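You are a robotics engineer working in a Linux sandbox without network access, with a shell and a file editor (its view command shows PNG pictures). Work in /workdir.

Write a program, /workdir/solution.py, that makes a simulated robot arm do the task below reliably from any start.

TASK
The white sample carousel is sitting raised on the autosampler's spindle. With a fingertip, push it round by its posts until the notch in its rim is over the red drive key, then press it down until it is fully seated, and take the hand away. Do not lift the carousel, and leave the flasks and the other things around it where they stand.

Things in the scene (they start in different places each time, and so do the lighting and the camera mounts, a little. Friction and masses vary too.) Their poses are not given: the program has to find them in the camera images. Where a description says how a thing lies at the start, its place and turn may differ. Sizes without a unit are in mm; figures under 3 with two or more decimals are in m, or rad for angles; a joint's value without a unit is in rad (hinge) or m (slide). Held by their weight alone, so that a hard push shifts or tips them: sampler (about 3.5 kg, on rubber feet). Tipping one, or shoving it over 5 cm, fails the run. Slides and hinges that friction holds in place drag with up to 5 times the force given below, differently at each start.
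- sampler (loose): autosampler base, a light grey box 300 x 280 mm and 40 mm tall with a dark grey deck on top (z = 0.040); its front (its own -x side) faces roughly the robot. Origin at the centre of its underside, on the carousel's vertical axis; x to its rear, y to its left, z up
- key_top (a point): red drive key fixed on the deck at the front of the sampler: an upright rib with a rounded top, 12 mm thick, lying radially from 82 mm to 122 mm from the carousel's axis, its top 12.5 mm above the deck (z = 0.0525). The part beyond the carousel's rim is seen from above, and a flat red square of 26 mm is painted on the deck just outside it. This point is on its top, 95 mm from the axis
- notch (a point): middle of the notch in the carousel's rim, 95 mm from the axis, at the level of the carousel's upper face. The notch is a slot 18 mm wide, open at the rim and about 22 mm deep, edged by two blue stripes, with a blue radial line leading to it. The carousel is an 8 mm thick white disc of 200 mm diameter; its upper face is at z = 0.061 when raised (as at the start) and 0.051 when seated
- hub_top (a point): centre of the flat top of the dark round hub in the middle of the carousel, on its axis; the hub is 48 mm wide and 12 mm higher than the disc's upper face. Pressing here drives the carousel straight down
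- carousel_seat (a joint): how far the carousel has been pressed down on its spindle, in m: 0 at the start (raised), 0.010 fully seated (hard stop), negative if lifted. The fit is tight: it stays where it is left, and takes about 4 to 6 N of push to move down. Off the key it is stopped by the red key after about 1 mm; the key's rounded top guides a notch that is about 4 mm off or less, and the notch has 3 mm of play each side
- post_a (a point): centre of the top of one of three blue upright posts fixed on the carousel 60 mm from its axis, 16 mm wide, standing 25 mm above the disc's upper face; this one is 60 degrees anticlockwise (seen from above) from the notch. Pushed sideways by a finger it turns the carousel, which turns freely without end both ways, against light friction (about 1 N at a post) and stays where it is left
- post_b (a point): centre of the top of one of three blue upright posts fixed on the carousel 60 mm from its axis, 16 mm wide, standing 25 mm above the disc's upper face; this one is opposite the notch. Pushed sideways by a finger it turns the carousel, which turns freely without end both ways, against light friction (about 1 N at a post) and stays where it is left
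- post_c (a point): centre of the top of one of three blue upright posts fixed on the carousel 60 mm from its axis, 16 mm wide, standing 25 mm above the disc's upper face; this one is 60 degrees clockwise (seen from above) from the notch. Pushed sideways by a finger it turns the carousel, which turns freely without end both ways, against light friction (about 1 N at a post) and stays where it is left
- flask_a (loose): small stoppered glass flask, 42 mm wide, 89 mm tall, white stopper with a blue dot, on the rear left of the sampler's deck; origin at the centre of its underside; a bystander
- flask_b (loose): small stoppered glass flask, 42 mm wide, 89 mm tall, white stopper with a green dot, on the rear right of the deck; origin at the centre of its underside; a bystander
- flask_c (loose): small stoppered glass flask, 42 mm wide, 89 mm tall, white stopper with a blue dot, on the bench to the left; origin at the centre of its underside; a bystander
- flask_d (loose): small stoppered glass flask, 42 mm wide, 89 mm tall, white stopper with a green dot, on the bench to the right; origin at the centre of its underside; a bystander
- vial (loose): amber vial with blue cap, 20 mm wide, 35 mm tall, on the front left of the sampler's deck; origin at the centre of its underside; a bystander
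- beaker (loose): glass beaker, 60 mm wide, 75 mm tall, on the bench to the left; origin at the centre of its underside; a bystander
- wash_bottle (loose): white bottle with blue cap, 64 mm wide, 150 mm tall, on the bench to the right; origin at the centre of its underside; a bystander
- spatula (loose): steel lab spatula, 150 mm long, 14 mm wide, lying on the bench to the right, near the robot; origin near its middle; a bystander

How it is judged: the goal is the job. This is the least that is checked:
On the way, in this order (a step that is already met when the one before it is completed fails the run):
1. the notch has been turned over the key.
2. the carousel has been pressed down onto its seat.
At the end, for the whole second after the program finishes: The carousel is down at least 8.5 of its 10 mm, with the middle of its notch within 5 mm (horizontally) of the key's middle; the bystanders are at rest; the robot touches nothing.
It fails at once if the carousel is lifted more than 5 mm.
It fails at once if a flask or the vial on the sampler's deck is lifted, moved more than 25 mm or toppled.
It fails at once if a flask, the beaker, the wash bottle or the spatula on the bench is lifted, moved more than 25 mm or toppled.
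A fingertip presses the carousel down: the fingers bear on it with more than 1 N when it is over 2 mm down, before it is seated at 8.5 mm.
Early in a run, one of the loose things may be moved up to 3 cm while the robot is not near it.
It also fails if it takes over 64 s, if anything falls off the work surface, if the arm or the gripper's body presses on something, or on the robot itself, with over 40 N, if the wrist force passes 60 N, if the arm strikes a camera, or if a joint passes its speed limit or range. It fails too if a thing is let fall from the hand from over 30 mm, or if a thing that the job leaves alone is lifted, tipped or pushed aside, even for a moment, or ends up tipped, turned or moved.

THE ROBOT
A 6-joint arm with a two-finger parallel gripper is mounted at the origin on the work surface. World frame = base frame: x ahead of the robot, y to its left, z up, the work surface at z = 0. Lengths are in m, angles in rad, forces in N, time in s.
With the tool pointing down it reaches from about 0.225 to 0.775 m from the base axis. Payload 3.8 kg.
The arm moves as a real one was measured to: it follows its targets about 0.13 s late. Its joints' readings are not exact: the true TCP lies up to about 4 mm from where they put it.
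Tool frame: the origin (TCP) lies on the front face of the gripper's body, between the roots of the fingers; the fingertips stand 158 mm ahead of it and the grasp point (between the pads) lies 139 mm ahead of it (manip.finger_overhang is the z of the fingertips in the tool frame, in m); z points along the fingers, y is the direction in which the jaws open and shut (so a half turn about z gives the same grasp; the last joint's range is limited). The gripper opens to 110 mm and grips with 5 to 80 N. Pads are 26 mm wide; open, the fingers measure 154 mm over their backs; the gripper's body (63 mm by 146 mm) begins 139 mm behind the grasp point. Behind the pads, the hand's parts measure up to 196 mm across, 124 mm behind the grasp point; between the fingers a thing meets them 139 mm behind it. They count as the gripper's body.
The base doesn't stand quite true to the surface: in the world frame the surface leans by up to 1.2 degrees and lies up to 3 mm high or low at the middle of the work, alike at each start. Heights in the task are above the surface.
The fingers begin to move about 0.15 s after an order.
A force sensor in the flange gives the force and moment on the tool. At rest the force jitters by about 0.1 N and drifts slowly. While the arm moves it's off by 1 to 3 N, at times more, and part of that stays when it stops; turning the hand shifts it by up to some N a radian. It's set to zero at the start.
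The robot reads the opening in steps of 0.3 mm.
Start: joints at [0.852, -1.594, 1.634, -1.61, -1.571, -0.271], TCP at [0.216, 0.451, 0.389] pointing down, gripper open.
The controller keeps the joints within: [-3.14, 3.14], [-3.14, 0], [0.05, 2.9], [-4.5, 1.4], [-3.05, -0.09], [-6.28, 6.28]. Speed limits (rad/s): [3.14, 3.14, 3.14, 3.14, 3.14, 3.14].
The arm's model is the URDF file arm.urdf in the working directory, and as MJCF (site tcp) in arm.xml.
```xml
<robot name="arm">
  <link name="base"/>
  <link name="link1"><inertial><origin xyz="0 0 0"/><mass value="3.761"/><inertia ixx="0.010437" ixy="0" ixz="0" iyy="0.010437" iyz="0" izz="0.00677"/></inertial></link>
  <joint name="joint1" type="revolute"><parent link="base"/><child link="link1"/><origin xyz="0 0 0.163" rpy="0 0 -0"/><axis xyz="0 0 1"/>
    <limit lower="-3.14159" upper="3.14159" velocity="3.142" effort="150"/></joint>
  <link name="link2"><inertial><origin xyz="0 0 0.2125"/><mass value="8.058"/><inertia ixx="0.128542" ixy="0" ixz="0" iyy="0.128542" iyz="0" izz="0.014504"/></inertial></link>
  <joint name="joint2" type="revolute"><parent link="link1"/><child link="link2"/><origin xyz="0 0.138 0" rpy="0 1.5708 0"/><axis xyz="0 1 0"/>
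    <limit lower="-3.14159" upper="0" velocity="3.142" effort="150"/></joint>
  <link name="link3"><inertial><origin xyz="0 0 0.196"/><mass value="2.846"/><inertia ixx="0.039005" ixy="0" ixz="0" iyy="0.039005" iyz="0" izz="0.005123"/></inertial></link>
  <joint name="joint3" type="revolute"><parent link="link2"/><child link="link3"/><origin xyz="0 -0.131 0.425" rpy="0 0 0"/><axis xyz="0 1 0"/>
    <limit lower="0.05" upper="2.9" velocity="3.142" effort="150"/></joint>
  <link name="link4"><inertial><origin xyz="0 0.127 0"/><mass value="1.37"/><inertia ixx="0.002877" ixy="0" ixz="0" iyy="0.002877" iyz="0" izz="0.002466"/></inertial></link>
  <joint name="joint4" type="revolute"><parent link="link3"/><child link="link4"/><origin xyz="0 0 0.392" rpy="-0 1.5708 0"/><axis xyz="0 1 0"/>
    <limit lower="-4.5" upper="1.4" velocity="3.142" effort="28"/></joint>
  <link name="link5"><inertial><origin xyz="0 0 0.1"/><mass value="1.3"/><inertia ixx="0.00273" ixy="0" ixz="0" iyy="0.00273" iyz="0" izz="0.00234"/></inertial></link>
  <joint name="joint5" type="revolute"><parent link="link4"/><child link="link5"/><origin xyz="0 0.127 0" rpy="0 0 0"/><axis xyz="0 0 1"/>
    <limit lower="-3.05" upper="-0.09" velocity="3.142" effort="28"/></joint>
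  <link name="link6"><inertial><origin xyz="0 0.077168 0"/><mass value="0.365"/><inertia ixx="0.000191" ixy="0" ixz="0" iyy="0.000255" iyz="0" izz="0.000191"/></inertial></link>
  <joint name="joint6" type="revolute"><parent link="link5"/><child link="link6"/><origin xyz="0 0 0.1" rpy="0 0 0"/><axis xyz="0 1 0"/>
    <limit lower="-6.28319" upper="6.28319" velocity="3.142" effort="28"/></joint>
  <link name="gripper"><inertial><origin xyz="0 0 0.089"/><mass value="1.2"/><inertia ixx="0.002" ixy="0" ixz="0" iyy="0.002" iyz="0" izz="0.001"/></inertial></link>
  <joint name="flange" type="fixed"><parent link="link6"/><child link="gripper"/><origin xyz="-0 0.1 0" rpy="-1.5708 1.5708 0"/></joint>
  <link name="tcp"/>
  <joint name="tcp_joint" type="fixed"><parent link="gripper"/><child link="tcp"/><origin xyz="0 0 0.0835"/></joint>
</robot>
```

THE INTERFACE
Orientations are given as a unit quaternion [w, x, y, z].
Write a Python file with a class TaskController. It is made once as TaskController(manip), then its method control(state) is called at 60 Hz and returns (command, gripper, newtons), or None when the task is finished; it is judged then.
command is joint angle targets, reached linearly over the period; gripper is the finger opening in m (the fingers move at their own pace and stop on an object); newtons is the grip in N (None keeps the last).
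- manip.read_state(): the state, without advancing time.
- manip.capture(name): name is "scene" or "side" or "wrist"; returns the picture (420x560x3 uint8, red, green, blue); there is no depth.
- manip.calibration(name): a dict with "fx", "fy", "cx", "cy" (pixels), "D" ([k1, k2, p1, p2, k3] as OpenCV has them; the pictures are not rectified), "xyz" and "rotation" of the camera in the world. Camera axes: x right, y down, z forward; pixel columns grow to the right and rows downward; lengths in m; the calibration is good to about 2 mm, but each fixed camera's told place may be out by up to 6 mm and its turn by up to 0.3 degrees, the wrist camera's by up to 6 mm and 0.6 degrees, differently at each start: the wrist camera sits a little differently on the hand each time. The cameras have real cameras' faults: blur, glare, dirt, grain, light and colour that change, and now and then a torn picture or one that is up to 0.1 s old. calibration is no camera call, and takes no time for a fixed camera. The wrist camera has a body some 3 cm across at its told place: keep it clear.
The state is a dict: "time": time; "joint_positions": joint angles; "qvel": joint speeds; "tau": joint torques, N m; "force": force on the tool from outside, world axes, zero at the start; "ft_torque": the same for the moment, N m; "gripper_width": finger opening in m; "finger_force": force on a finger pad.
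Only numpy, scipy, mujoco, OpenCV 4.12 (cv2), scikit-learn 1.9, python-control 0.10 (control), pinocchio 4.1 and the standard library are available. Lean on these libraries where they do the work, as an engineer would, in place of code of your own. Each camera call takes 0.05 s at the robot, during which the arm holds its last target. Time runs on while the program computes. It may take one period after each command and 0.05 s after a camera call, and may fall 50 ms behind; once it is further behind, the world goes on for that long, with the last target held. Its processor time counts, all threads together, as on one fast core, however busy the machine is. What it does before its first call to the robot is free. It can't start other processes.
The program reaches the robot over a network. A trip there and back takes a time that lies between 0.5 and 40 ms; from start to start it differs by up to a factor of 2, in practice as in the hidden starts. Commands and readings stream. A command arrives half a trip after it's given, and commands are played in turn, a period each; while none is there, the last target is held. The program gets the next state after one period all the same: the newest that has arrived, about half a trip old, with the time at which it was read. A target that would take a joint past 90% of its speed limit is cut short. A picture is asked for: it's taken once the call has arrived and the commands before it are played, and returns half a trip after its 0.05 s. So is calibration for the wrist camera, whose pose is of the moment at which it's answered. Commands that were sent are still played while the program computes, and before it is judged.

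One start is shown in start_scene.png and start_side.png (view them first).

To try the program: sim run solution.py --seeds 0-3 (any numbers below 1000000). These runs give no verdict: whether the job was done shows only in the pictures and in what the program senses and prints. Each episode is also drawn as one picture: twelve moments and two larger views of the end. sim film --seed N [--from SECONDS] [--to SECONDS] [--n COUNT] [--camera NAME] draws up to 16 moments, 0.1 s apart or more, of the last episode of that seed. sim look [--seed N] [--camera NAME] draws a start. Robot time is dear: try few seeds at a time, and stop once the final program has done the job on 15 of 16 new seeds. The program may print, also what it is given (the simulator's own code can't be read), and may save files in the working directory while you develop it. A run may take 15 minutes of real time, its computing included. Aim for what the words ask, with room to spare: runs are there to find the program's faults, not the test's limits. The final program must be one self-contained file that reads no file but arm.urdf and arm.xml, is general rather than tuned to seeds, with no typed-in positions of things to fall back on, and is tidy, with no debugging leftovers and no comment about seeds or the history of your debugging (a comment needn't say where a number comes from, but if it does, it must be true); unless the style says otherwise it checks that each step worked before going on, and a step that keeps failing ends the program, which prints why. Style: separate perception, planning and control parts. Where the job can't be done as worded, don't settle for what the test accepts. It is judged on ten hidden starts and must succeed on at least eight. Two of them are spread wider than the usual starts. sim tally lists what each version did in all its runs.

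View /workdir/start_scene.png

View /workdir/start_side.png

```bash
cd /workdir; ls -la; cat arm.xml; sim --help; nproc
```

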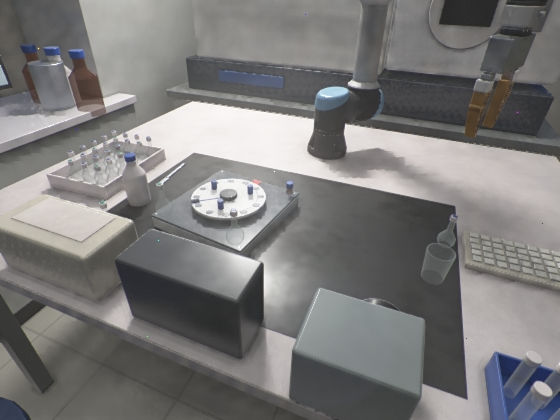

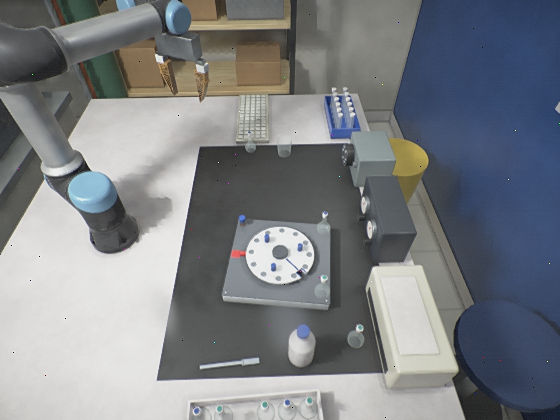

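```text
total 612
drwxr-xr-x  3 agent agent   4096 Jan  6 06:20 .
drwxr-xr-x 23 root  root    4096 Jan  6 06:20 ..
-rw-r--r--  1 agent agent   2853 Jan  1  1970 arm.urdf
-rw-r--r--  1 agent agent   1907 Jan  1  1970 arm.xml
drwxr-xr-x  2 agent agent   4096 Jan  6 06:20 pics
-rw-r--r--  1 agent agent 292126 Jan  1  1970 start_scene.png
-rw-r--r--  1 agent agent 307977 Jan  1  1970 start_side.png
<mujoco model="arm">
  <compiler angle="radian" eulerseq="XYZ"/>
  <worldbody>
    <body name="link1" pos="0 0 0.163" euler="0 0 -0">
      <joint name="joint1" axis="0 0 1" range="-3.14159 3.14159" armature="2.93"/>
      <inertial pos="0 0 0" mass="3.761" fullinertia="0.010437 0.010437 0.00677 0 0 0"/>
      <body name="link2" pos="0 0.138 0" euler="0 1.5708 0">
        <joint name="joint2" axis="0 1 0" range="-3.14159 0" armature="2.94"/>
        <inertial pos="0 0 0.2125" mass="8.058" fullinertia="0.128542 0.128542 0.014504 0 0 0"/>
        <body name="link3" pos="0 -0.131 0.425" euler="0 0 0">
          <joint name="joint3" axis="0 1 0" range="0.05 2.9" armature="2.6"/>
          <inertial pos="0 0 0.196" mass="2.846" fullinertia="0.039005 0.039005 0.005123 0 0 0"/>
          <body name="link4" pos="0 0 0.392" euler="-0 1.5708 0">
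            <joint name="joint4" axis="0 1 0" range="-4.5 1.4" armature="0.307"/>
            <inertial pos="0 0.127 0" mass="1.37" fullinertia="0.002877 0.002877 0.002466 0 0 0"/>
            <body name="link5" pos="0 0.127 0" euler="0 0 0">
              <joint name="joint5" axis="0 0 1" range="-3.05 -0.09" armature="0.302"/>
              <inertial pos="0 0 0.1" mass="1.3" fullinertia="0.00273 0.00273 0.00234 0 0 0"/>
              <body name="link6" pos="0 0 0.1" euler="0 0 0">
                <joint name="joint6" axis="0 1 0" range="-6.28319 6.28319" armature="0.292"/>
                <inertial pos="0 0.077168 0" mass="0.365" fullinertia="0.000191 0.000255 0.000191 0 0 0"/>
                <body name="gripper" pos="-0 0.1 0" euler="-1.5708 1.5708 0">
                  <inertial pos="0 0 0.089" mass="1.2" diaginertia="0.002 0.002 0.001"/>
                  <site name="tcp" pos="0 0 0.0835"/>
                </body>
              </body>
            </body>
          </body>
        </body>
      </body>
    </body>
  </worldbody>
</mujoco>usage: sim [-h] {run,look,film,tally} ...

positional arguments:
  {run,look,film,tally}

options:
  -h, --help            show this help message and exit
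4
```

```bash
cd /workdir; sim run --help; sim look --help; sim film --help; sim look --seed 1 --camera wrist; sim look --seed 1;  ls pics
cat > probe.py <<'E'
import numpy as np, cv2
class TaskController:
    def __init__(s, m):
        s.m=m
        print([a for a in dir(m) if not a.startswith('_')], m.finger_overhang)
        print(m.read_state())
        for n in ['scene','side','wrist']:
            print(n, m.calibration(n))
            cv2.imwrite(f'p_{n}.png', m.capture(n)[...,::-1])
    def control(s, st):
        return None
E
sim run probe.py --seeds 0; ls . pics
```

```text
usage: sim run [-h] [--seeds SEEDS] [--film] program

positional arguments:
  program

options:
  -h, --help     show this help message and exit
  --seeds SEEDS
  --film
usage: sim look [-h] [--seed SEED] [--camera CAMERA]

options:
  -h, --help       show this help message and exit
  --seed SEED
  --camera CAMERA
usage: sim film [-h] [--seed SEED] [--from START] [--to STOP] [--n N]
                [--camera CAMERA]

options:
  -h, --help       show this help message and exit
  --seed SEED
  --from START
  --to STOP
  --n N
  --camera CAMERA
picture: /workdir/pics/look_1.png
picture: /workdir/pics/look_2.png
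look_1.png
look_2.png
seed 0: ran (1.61 s)
  peaks (forces smoothed over 0.04 s; joint_speed as a share of its limit): {'wrist_N': 0.03, 'joint_speed': 0.0}
  printed:
    ['PlanningError', 'calibration', 'capture', 'finger_overhang', 'read_state'] 0.1578
    {'time': 0.0, 'joint_positions': array([ 0.8517  , -1.594296,  1.633812, -1.610304, -1.5708  , -0.271308]), 'qvel': array([ 4.32836756e-04,  9.53905418e-05, -3.86190511e-04, -7.52616812e-04,
           -2.01422900e-04, -5.08533673e-04]), 'tau': array([ 2.20832702e-01, -2.38992775e+01, -2.45489134e+01, -2.80312876e+00,
            1.75002939e-02,  1.50068220e-03]), 'force': array([0., 0., 0.]), 'ft_torque': array([-6.40903719e-05, -9.01772008e-04,  5.45491266e-04]), 'finger_force': 0.0, 'gripper_width': 0.11059999999999999}
    scene {'fx': 342.39625, 'fy': 341.89750000000004, 'cx': 277.02375, 'cy': 207.42624999999998, 'D': array([-0.05383,  0.0624 ,  0.00013,  0.00065, -0.02057]), 'xyz': array([1.21688853, 0.2814326 , 0.57459949]), 'rotation': array([-0.26745779,  0.4978539 ,  0.72814976, -0.38782181])}
    side {'fx': 361.2816666666667, 'fy': 361.2816666666667, 'cx': 279.5, 'cy': 209.5, 'D': array([-0.,  0.,  0.,  0.,  0.]), 'xyz': array([ 0.50695993, -0.76223426,  0.92334118]), 'rotation': array([-0.35932724,  0.93313879, -0.00681966,  0.00945664])}
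    wrist {'fx': 292.0166666666667, 'fy': 296.15833333333336, 'cx': 279.5, 'cy': 209.5, 'D': array([-0.0428, -0.001 ,  0.    ,  0.    ,  0.    ]), 'xyz': array([0.24845475, 0.52589548, 0.45250332]), 'rotation': array([ 0.11989038,  0.96772423, -0.21999491, -0.02717276])}
1 run
.:
arm.urdf
arm.xml
p_scene.png
p_side.png
p_wrist.png
pics
probe.py
start_scene.png
start_side.png

pics:
look_1.png
look_2.png
```

View /workdir/pics/look_1.png

View /workdir/pics/look_2.png

View /workdir/p_wrist.png

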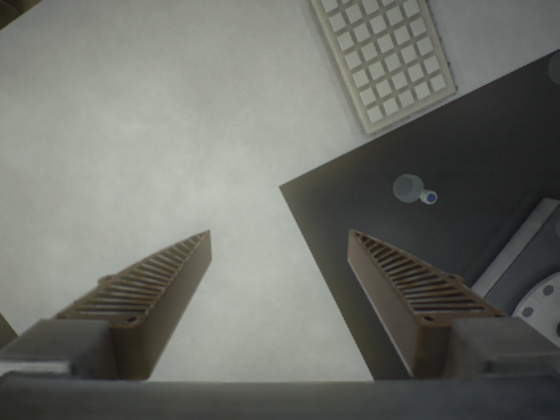

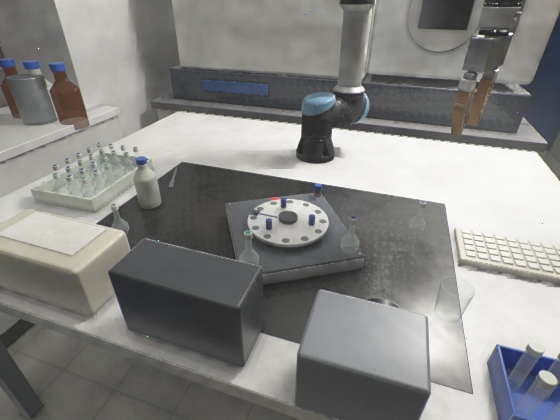

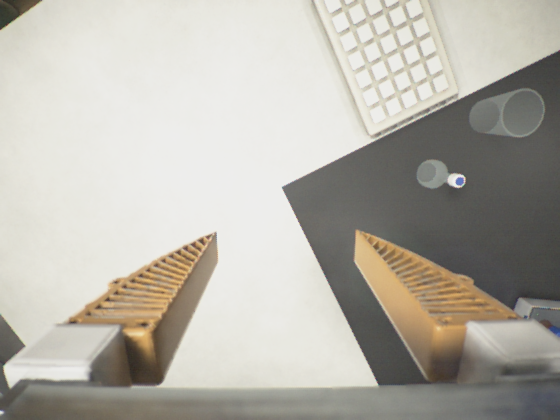

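```bash
cd /workdir; cat > k.py <<'E'
import mujoco, numpy as np
from scipy.spatial.transform import Rotation as R
np.set_printoptions(precision=4,suppress=True)
m=mujoco.MjModel.from_xml_path('arm.xml'); d=mujoco.MjData(m)
d.qpos[:]=[ 0.8517  , -1.594296,  1.633812, -1.610304, -1.5708  , -0.271308]
mujoco.mj_kinematics(m,d)
p=d.site_xpos[0];Rt=d.site_xmat[0].reshape(3,3);print(p,Rt)
Rc=R.from_quat([ 0.11989038,  0.96772423, -0.21999491, -0.02717276],scalar_first=True).as_matrix()
print(Rt.T@(np.array([0.24845475, 0.52589548, 0.45250332])-p), Rt.T@Rc)
E
python3 k.py
for s in 2 3 4 5 6 7 8 9 10; do sim look --seed $s --camera side; done
python3 -c "
import cv2,numpy as np
im=[cv2.imread(f'pics/look_{i}.png') for i in range(3,12)]
cv2.imwrite('m.png',np.vstack([np.hstack(im[i*3:i*3+3]) for i in range(3)]))"
```

View /workdir/m.png

```text
[0.2165 0.4507 0.3889] [[-0.433  -0.9014 -0.    ]
 [-0.9014  0.433  -0.    ]
 [ 0.      0.     -1.    ]]
[-0.0816  0.0037 -0.0636] [[-0.0007  0.9698  0.244 ]
 [-1.     -0.0007 -0.0003]
 [-0.0002 -0.244   0.9698]]
picture: /workdir/pics/look_3.png
picture: /workdir/pics/look_4.png
picture: /workdir/pics/look_5.png
picture: /workdir/pics/look_6.png
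picture: /workdir/pics/look_7.png
picture: /workdir/pics/look_8.png
picture: /workdir/pics/look_9.png
picture: /workdir/pics/look_10.png
picture: /workdir/pics/look_11.png
```

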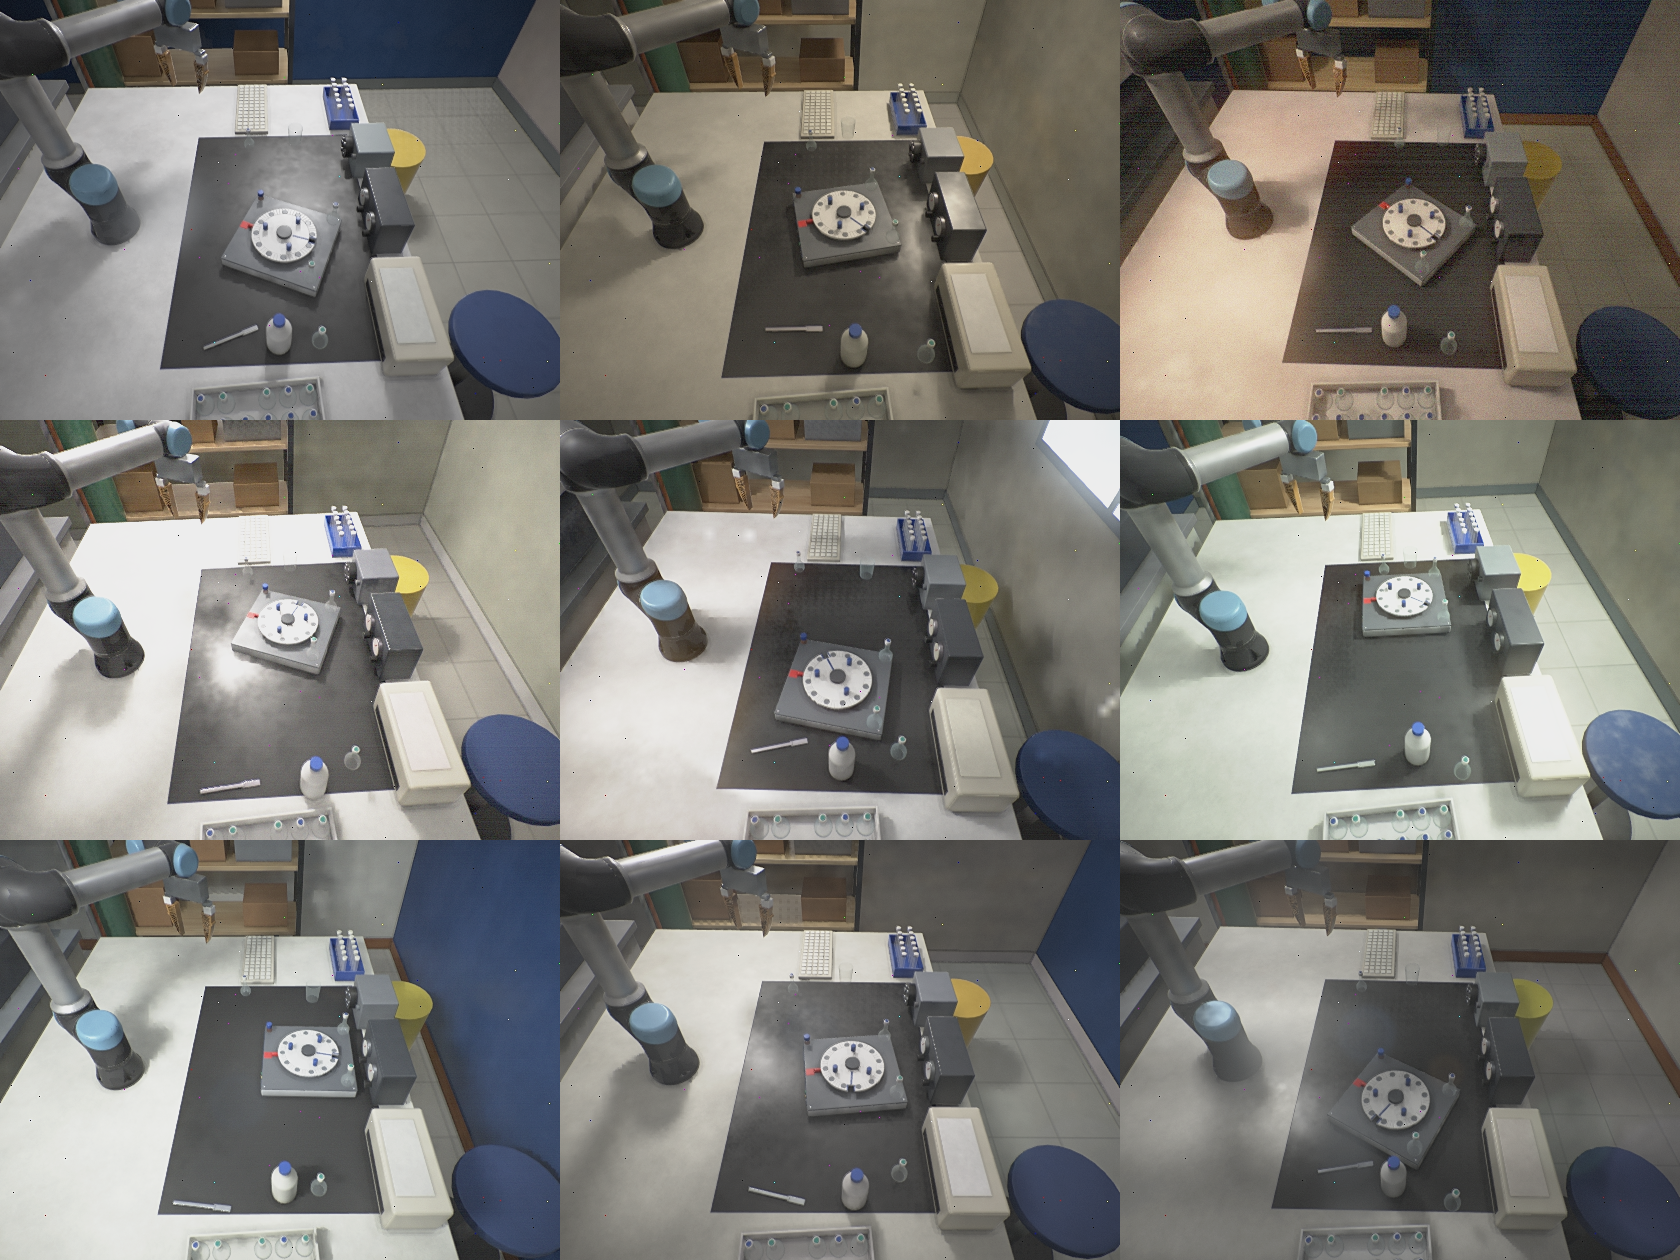

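```bash
cd /workdir; mkdir -p data; cat > probe.py <<'E'
import numpy as np, cv2, mujoco, pickle, time
from scipy.spatial.transform import Rotation as R
class View:
    def __init__(s, im, c):
        s.im=im; s.c=c
        s.K=np.array([[c['fx'],0,c['cx']],[0,c['fy'],c['cy']],[0,0,1]]); s.D=np.array(c['D'],float)
        s.p=np.array(c['xyz']); s.R=R.from_quat(c['rotation'],scalar_first=True).as_matrix()
    def proj(s,P):
        q=(P-s.p)@s.R; x=q[...,0]/q[...,2]; y=q[...,1]/q[...,2]; r=np.minimum(x*x+y*y,2); k1,k2,p1,p2,k3=s.D
        f=1+r*(k1+r*(k2+r*k3))
        return np.stack([s.K[0,0]*(x*f+2*p1*x*y+p2*(r+2*x*x))+s.K[0,2], s.K[1,1]*(y*f+p1*(r+2*y*y)+2*p2*x*y)+s.K[1,2]],-1).astype(np.float32)
    def sample(s,P): return cv2.remap(s.im,s.proj(P),None,cv2.INTER_LINEAR)
def coarse(v):
    st=.004; xs=np.arange(.1,.95,st); ys=np.arange(-.65,.65,st)
    X,Y=np.meshgrid(xs,ys); g=v.sample(np.stack([X,Y,X*0+.061],-1)).min(-1).astype(np.float32)
    a=np.arange(-31,32)*st; r=np.hypot(*np.meshgrid(a,a))
    T=((r<.1)&(r>.024)).astype(np.float32)
    S=cv2.matchTemplate(g,T,cv2.TM_CCOEFF_NORMED)
    _,b,_,(i,j)=cv2.minMaxLoc(S); S2=S.copy(); cv2.circle(S2,(i,j),15,0,-1)
    return np.array([xs[i+31],ys[j+31]]),b,S2.max()
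class TaskController:
    def __init__(s, m):
        s.m=m; s.mod=mujoco.MjModel.from_xml_path('arm.xml'); s.d=mujoco.MjData(s.mod); s.g=s.run(); s.rec=[]
    def fk(s,q):
        s.d.qpos[:]=q; mujoco.mj_kinematics(s.mod,s.d); mujoco.mj_comPos(s.mod,s.d)
        Rm=s.d.site_xmat[0].reshape(3,3).copy(); return s.d.site_xpos[0].copy(),Rm
    def ik(s,P,q):
        Rd=R.from_euler('xz',[np.pi,P[3]]).as_matrix(); pd=P[:3]+[0,0,.1578]; J=np.zeros((6,6)); q=q.copy()
        for _ in range(3):
            p,Rm=s.fk(q); mujoco.mj_jacSite(s.mod,s.d,J[:3],J[3:],0)
            q+=np.linalg.solve(J,np.r_[pd-p,R.from_matrix(Rd@Rm.T).as_rotvec()])
        return q
    def move(s,P,T):
        P=np.array(P); P0=s.P; n=int(T*60)
        for i in range(1,n+25):
            t=min(i/n,1); s.P=P0+(P-P0)*t**3*(10-15*t+6*t*t); s.q=s.ik(s.P,s.q); yield s.q,0.,40
    def snap(s,n):
        im=s.m.capture(n); c=s.m.calibration(n); s.rec.append((n,im,c,s.st['joint_positions'],s.P.copy())); return View(im,c)
    def run(s):
        s.q=s.st['joint_positions'].copy(); p,Rm=s.fk(s.q); s.P=np.r_[p-[0,0,.1578],np.arctan2(Rm[1,0],Rm[0,0])]
        c=coarse(s.snap('side')); print(c, coarse(s.snap('scene'))); c=c[0]
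        yield from s.move([*c,.23,-np.pi/2],2.)
        for z,yaw in [(.15,-np.pi/2),(.15,-np.pi),(.15,-1.5*np.pi),(.105,-np.pi)]:
            r=.06 if z<.12 else .04
            yield from s.move([c[0]+r*np.cos(yaw),c[1]+r*np.sin(yaw),z,yaw],1.3)
            s.snap('wrist')
        s.snap('side'); s.snap('scene')
        pickle.dump(s.rec,open('data/a_%d_%d.pkl'%(c[0]*1000,c[1]*1000),'wb'))
    def control(s, st):
        s.st=st
        return next(s.g,None)
E
sim run probe.py --seeds 4-7; ls data
python3 -c "
import cv2,numpy as np,pickle,glob
rows=[np.hstack([r[1] for r in pickle.load(open(f,'rb'))[3:6]]) for f in sorted(glob.glob('data/a*'))]
cv2.imwrite('m.png',np.vstack(rows)[...,::-1])"
```

View /workdir/m.png

```text
seed 4: ran (11.25 s)
  peaks (forces smoothed over 0.04 s; joint_speed as a share of its limit): {'wrist_N': 1.31, 'joint_speed': 0.75}
  printed:
    (array([ 0.552, -0.03 ]), 0.8192305564880371, np.float32(0.4858488)) (array([ 0.544, -0.034]), 0.6905631422996521, np.float32(0.6422446))
seed 5: ran (11.27 s)
  peaks (forces smoothed over 0.04 s; joint_speed as a share of its limit): {'wrist_N': 1.11, 'joint_speed': 0.74}
  printed:
    (array([0.552, 0.086]), 0.5872175097465515, np.float32(0.4624166)) (array([0.548, 0.078]), 0.7731578946113586, np.float32(0.6152355))
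seed 6: ran (11.4 s)
  peaks (forces smoothed over 0.04 s; joint_speed as a share of its limit): {'wrist_N': 1.51, 'joint_speed': 0.76}
  printed:
    (array([ 0.516, -0.154]), 0.7967856526374817, np.float32(0.46763322)) (array([ 0.512, -0.162]), 0.7427927851676941, np.float32(0.5937246))
seed 7: ran (11.4 s)
  peaks (forces smoothed over 0.04 s; joint_speed as a share of its limit): {'wrist_N': 0.92, 'joint_speed': 0.73}
  printed:
    (array([0.532, 0.19 ]), 0.7926599383354187, np.float32(0.45276633)) (array([0.532, 0.19 ]), 0.7612019777297974, np.float32(0.49050316))
seed 4 drawn, picture: /workdir/pics/film_5_4.png
seed 5 drawn, picture: /workdir/pics/film_5_5.png
seed 6 drawn, picture: /workdir/pics/film_5_6.png
seed 7 drawn, picture: /workdir/pics/film_5_7.png
4 run
a_516_-153.pkl
a_532_190.pkl
a_552_-29.pkl
a_552_86.pkl
```

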